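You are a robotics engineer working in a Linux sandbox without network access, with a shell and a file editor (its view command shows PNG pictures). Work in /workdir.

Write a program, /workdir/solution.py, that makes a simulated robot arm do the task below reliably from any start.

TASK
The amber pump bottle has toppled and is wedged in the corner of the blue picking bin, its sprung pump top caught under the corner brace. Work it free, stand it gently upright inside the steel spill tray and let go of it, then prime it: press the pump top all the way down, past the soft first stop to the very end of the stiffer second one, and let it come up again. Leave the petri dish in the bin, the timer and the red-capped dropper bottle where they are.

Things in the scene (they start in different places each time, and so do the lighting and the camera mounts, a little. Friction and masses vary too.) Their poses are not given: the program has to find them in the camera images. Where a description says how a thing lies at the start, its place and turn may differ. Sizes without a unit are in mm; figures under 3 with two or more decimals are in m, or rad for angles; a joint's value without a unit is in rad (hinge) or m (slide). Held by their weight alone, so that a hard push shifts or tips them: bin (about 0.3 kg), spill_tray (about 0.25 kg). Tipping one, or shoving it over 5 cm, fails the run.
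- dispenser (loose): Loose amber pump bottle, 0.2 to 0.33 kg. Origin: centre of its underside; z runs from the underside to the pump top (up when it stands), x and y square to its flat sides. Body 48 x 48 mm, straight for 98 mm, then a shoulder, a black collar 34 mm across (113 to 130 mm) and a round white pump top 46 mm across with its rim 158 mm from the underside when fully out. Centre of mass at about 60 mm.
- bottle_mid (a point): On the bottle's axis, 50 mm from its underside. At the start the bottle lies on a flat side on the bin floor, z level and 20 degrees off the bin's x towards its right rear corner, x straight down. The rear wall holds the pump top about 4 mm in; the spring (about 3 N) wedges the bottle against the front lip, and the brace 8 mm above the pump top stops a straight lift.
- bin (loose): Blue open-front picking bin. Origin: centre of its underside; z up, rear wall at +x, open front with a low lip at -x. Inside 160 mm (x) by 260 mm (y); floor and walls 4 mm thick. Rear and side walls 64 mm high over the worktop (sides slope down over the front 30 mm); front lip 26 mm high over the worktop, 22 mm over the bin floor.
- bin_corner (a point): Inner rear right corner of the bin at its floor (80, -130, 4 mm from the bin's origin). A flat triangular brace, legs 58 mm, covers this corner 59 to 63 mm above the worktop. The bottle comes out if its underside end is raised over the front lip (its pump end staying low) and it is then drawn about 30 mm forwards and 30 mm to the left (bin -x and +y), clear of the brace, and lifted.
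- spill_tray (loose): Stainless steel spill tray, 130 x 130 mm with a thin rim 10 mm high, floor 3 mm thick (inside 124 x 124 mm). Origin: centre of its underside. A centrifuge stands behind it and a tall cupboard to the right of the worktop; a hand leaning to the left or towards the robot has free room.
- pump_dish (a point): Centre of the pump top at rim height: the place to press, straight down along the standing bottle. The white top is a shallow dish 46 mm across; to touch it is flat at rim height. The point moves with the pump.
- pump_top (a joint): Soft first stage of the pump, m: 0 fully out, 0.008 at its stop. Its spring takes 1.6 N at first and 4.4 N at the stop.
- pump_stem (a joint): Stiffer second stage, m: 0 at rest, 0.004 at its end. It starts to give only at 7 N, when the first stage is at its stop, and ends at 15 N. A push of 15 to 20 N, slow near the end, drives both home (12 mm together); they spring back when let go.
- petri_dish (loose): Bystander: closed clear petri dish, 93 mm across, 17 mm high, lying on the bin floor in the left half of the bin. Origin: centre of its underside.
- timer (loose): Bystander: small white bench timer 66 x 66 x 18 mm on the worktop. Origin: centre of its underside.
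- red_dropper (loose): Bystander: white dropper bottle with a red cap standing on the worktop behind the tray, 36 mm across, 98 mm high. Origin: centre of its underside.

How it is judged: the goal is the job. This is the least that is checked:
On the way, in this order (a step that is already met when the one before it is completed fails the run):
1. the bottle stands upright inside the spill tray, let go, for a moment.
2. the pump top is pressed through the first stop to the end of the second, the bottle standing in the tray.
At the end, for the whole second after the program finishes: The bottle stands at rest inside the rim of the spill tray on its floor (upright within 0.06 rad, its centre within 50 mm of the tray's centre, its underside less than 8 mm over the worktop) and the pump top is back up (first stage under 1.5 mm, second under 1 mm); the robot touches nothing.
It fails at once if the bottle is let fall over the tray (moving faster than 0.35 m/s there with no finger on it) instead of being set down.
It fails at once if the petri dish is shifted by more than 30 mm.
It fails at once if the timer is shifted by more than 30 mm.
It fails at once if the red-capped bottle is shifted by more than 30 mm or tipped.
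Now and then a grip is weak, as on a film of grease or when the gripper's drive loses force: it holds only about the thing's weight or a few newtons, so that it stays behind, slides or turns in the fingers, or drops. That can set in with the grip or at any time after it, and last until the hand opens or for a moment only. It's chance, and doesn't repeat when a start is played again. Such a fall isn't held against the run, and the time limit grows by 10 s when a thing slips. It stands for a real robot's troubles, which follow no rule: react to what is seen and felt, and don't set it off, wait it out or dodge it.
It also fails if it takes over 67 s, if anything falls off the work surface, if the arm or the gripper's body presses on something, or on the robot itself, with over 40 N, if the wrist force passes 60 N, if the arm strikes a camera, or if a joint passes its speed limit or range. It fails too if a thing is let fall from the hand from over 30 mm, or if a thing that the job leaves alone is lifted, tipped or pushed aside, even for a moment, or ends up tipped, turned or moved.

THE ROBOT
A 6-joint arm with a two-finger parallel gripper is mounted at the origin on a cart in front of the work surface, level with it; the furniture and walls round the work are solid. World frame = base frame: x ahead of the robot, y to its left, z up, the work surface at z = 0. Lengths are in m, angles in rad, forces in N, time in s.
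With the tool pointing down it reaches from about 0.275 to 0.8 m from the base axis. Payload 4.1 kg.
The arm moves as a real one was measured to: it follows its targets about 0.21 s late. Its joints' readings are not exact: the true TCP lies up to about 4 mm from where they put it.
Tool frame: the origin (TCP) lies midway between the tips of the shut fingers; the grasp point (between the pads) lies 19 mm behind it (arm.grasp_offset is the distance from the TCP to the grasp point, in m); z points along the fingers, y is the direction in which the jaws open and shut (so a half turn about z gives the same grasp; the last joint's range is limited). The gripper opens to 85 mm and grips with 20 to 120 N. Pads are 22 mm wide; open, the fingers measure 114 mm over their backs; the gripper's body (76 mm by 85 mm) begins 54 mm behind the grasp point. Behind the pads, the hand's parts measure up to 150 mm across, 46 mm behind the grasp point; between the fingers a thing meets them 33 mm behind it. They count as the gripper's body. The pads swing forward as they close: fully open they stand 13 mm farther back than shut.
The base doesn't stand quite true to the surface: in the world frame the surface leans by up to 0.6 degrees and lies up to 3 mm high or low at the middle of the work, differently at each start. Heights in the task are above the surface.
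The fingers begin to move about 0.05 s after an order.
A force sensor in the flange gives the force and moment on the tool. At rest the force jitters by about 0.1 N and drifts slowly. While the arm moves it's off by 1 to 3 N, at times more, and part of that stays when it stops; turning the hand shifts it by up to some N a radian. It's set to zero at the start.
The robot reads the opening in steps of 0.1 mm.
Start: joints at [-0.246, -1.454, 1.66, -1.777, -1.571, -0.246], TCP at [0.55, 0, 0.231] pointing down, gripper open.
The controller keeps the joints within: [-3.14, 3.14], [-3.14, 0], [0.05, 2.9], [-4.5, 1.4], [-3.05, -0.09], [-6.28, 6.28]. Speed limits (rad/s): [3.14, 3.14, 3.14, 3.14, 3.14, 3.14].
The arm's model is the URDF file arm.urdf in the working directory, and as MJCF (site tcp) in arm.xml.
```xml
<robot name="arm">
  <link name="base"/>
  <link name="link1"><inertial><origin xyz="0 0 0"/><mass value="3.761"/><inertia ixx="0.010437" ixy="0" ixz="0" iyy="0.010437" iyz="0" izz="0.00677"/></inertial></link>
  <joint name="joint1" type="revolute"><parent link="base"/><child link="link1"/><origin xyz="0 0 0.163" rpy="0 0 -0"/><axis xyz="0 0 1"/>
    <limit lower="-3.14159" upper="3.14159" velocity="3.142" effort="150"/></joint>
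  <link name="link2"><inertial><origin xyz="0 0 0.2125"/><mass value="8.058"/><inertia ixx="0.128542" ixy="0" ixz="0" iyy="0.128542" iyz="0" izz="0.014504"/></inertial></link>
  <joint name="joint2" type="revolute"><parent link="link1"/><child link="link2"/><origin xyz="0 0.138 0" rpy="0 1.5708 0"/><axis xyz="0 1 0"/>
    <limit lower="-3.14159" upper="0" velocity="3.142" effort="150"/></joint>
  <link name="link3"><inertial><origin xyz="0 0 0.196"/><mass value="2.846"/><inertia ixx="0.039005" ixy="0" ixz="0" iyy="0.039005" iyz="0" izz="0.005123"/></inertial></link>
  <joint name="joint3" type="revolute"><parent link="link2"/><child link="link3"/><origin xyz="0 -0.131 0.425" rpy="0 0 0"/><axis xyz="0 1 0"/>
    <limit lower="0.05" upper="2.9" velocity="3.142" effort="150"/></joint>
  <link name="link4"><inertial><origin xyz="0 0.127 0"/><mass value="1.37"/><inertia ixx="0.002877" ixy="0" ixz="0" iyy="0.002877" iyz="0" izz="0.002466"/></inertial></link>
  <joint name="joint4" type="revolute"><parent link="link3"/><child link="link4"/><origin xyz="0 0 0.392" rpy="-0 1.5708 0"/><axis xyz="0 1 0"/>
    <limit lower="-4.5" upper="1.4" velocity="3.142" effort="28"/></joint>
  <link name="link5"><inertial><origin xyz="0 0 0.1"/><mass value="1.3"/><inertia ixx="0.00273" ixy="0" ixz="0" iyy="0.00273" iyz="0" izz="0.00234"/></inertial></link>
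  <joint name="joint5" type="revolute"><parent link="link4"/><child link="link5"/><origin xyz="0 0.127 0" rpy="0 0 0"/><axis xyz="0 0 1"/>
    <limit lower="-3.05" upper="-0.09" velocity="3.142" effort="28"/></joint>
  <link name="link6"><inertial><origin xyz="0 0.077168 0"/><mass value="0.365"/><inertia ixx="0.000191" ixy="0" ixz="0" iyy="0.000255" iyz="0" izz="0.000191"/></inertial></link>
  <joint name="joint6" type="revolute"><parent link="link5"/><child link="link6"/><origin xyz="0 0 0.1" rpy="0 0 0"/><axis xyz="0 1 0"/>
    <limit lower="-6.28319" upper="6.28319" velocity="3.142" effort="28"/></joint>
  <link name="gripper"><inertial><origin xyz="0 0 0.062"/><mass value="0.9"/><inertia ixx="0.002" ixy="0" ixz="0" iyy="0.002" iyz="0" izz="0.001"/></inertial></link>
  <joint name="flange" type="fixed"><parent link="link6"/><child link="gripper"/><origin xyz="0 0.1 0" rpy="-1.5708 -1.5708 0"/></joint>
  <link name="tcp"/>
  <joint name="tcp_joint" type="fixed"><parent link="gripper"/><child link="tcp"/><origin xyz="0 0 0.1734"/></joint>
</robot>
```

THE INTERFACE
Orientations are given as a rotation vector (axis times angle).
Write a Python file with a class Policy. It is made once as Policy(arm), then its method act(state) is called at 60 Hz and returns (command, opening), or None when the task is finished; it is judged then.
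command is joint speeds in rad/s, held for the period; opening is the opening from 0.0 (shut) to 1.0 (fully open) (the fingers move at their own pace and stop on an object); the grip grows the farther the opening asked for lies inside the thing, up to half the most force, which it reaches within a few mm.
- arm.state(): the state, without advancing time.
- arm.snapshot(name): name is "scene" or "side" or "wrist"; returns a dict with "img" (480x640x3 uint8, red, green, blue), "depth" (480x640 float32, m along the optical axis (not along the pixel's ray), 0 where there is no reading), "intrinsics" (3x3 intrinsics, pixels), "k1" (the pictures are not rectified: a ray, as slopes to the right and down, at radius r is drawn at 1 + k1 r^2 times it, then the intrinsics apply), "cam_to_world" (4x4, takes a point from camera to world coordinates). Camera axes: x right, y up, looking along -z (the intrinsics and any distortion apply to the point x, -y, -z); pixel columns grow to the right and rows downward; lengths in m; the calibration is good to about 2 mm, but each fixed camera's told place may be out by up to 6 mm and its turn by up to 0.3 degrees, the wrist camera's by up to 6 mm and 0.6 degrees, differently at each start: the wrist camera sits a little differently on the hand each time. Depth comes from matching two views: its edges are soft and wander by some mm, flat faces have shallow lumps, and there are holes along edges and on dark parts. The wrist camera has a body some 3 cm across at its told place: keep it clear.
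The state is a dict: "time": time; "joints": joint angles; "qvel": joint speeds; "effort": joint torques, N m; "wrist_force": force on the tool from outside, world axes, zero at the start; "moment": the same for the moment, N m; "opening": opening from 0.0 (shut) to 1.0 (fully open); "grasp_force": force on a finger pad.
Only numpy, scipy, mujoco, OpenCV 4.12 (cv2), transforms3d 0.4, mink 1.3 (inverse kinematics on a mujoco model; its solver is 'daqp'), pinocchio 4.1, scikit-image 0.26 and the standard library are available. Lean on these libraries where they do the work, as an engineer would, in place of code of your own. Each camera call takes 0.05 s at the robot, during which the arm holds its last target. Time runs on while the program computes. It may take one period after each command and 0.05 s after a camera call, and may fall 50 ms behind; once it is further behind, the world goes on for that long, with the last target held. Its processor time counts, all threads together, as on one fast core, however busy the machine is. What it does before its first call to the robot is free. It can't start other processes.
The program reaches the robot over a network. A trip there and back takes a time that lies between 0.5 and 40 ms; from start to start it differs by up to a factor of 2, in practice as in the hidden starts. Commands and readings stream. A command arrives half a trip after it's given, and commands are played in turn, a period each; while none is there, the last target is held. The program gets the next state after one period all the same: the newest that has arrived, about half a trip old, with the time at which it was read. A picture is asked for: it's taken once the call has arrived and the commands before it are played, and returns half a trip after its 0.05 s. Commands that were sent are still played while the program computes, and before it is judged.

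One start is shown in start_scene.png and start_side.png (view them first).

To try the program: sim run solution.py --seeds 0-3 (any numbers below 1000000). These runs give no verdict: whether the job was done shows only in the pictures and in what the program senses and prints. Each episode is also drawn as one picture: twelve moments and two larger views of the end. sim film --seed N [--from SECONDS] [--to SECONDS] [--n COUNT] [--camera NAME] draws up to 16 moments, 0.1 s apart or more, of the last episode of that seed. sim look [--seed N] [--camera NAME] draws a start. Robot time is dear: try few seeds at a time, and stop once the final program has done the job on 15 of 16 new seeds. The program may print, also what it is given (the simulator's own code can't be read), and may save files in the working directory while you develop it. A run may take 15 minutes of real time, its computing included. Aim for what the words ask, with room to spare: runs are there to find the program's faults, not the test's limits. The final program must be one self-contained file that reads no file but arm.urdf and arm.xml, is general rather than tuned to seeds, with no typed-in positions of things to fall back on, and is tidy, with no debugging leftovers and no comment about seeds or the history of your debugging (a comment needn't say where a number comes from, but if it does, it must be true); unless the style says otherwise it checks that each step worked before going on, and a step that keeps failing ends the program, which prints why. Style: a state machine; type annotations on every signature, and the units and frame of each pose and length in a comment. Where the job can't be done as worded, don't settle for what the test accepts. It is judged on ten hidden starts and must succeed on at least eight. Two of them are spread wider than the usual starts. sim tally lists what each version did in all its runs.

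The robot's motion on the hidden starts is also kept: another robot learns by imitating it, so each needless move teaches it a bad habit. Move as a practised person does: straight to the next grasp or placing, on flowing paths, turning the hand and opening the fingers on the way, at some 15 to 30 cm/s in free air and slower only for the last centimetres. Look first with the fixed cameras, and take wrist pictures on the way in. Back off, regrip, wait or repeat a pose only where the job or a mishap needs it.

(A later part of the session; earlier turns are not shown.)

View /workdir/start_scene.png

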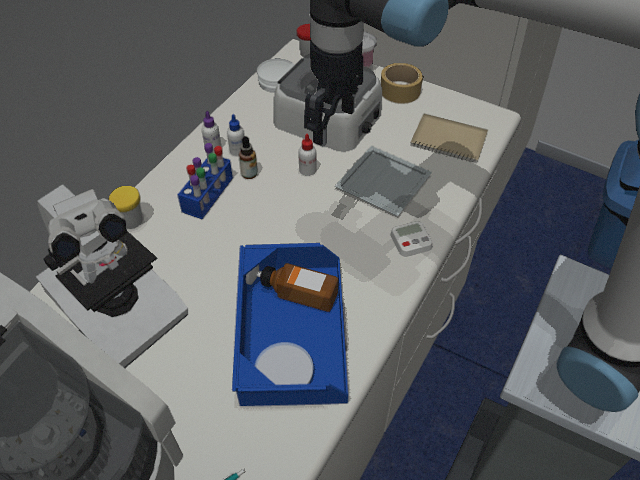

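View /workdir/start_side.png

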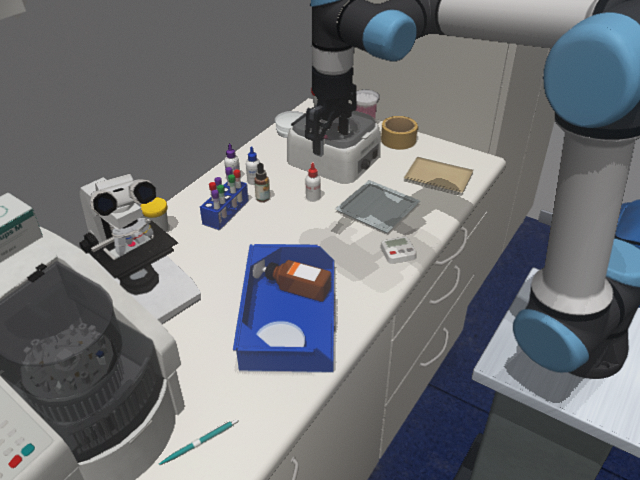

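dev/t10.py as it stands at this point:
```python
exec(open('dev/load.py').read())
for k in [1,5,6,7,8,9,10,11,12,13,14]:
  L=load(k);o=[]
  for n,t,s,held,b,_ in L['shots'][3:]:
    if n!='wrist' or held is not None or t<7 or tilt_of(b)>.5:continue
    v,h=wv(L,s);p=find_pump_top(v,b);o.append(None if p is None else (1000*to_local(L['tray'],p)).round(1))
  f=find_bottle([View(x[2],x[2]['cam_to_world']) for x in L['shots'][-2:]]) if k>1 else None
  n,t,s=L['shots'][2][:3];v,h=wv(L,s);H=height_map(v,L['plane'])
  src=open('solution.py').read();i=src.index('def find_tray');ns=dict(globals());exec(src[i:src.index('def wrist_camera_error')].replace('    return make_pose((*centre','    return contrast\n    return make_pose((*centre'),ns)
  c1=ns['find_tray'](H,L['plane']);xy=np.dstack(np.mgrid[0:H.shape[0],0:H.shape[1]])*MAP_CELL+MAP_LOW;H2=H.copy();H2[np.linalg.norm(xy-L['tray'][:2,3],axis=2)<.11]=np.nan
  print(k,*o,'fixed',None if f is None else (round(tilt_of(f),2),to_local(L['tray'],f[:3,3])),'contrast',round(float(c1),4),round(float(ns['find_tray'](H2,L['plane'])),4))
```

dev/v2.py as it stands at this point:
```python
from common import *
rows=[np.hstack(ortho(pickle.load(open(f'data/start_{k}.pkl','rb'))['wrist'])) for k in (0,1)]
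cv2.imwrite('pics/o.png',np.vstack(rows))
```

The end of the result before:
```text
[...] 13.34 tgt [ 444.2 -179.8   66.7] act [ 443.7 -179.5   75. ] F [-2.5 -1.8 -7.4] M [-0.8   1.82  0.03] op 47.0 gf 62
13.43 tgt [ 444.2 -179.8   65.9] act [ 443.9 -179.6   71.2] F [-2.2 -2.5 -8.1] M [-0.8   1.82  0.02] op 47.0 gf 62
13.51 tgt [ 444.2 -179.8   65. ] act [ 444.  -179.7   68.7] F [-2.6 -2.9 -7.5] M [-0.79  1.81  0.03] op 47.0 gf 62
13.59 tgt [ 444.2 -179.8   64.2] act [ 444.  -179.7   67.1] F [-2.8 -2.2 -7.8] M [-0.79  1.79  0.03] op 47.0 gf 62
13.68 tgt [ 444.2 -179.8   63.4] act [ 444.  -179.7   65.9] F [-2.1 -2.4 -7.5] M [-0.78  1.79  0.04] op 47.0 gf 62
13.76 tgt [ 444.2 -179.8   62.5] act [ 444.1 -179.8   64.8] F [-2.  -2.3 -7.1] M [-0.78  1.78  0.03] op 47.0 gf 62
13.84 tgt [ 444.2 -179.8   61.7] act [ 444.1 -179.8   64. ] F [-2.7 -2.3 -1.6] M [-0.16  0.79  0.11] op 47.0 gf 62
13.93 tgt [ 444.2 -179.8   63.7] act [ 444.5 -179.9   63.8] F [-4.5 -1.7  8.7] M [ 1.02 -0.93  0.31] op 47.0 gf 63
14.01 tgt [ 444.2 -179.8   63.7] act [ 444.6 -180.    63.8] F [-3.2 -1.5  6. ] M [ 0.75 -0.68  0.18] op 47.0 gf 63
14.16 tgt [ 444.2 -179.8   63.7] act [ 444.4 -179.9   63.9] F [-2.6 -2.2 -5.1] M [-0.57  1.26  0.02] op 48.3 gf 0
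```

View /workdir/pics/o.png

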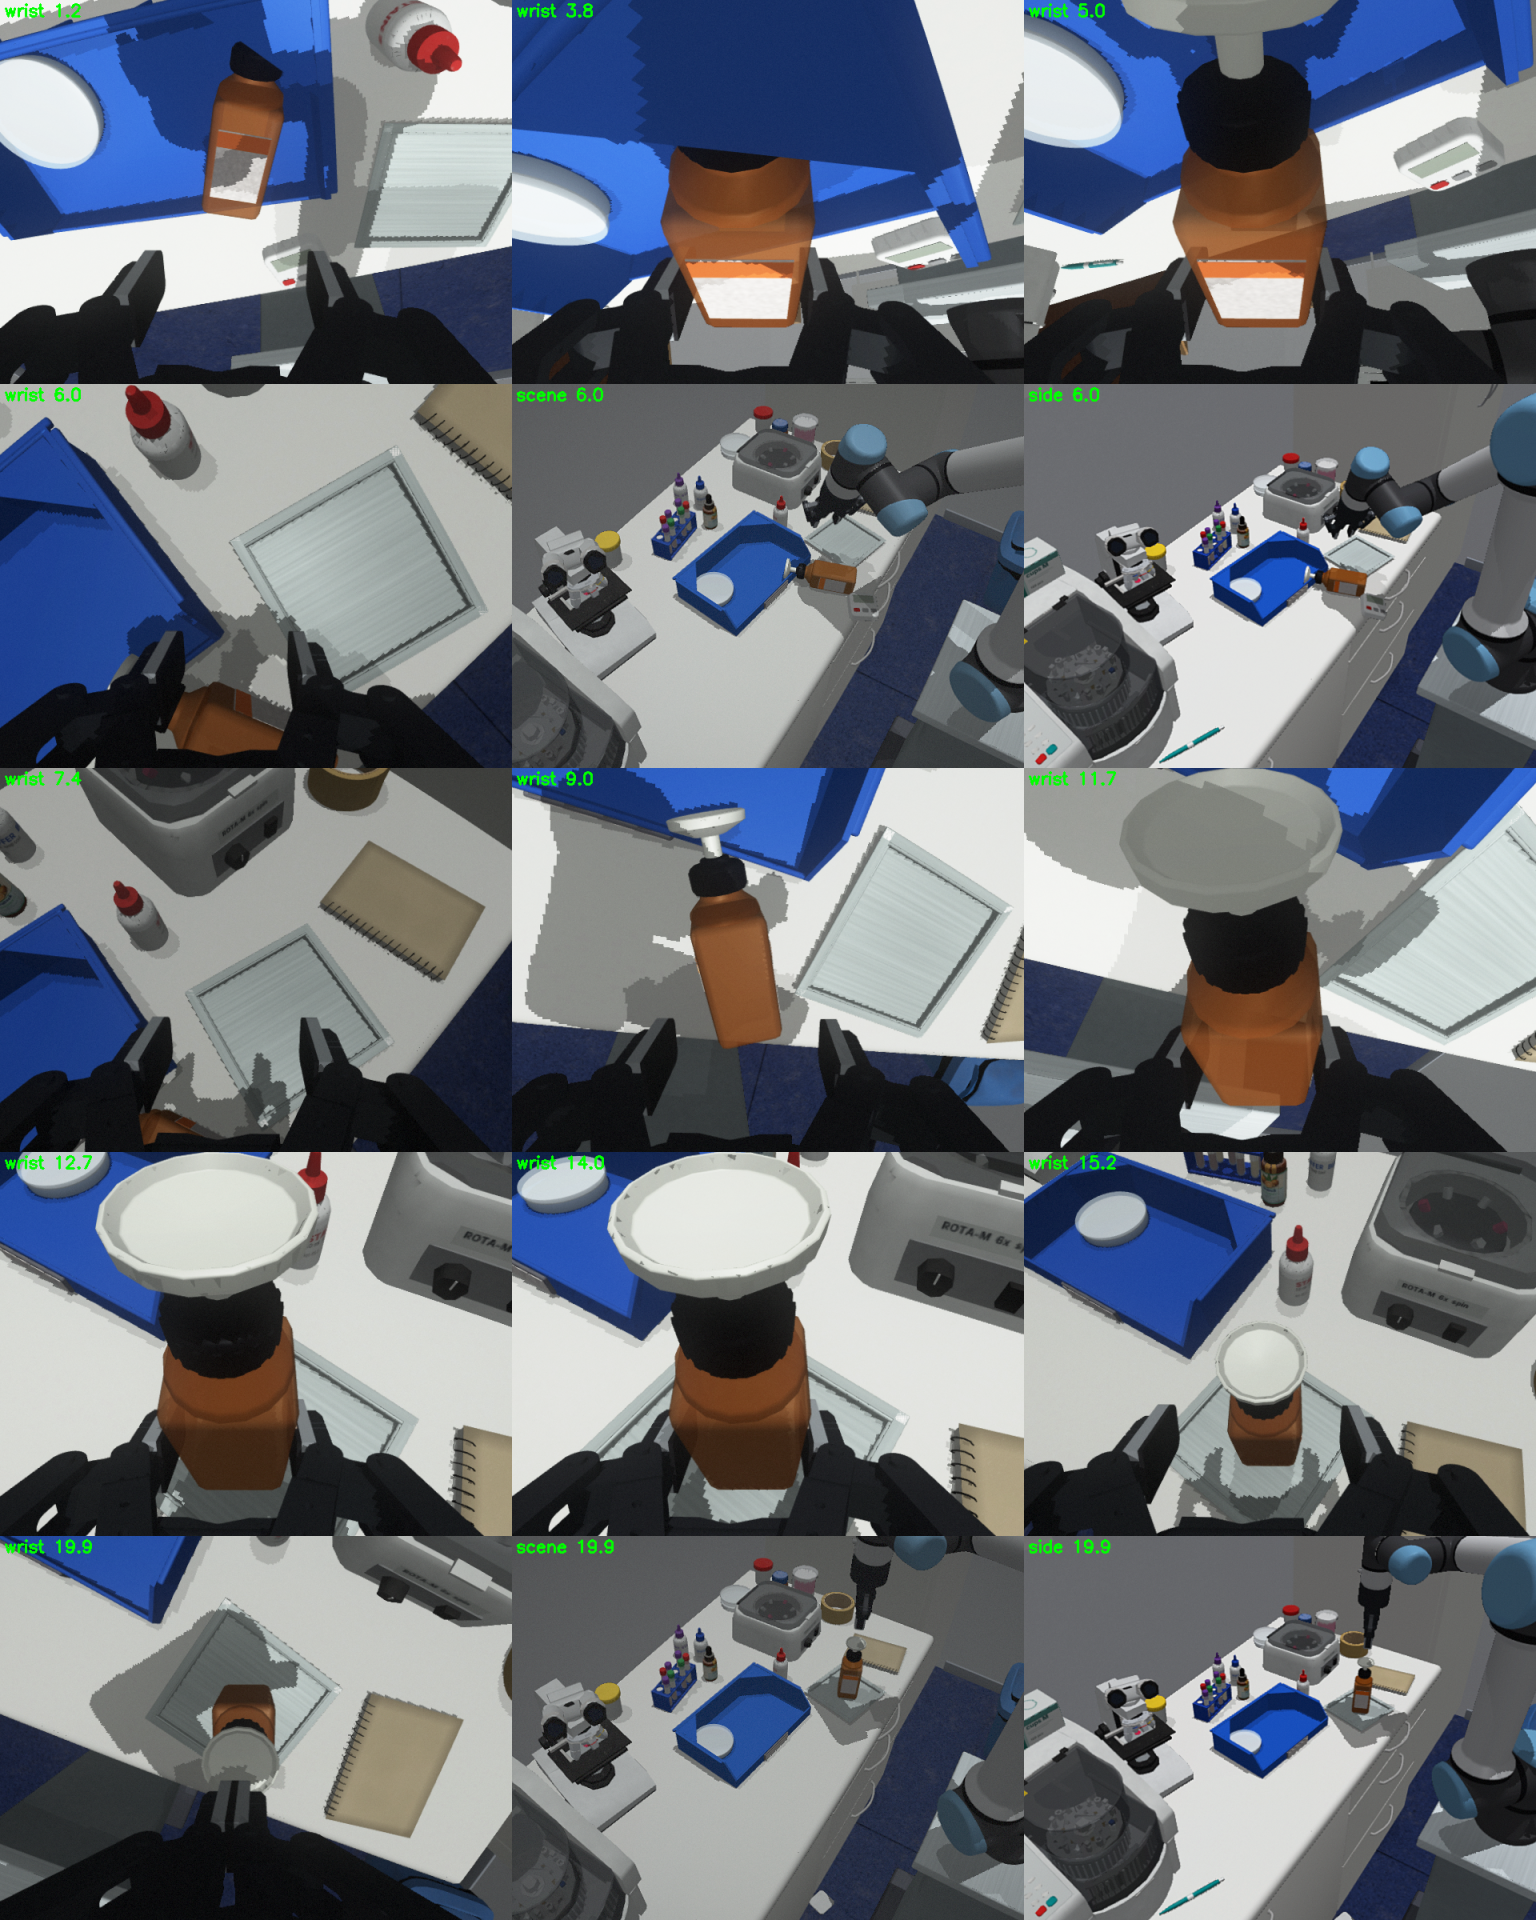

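```bash
cd /workdir; cat > dev/t11.py <<'E'
exec(open('dev/load.py').read())
out=[]
for k in range(5,18):
    L=load(k);a,b=L['shots'][0][2],L['shots'][-2][2]
    g=lambda s:cv2.Canny(cv2.GaussianBlur(s['img'],(3,3),0),40,90)
    im=np.dstack([g(a),g(a),g(b)])[120:400,200:480].copy();im=cv2.resize(im,None,fx=1.35,fy=1.35);cv2.putText(im,str(k),(5,20),0,.7,(0,255,0),2);out.append(im)
out+=[out[0]*0]*2
cv2.imwrite('pics/o.png',np.vstack([np.hstack(out[i:i+5]) for i in range(0,15,5)]))
E
python dev/t11.py
```

View /workdir/pics/o.png

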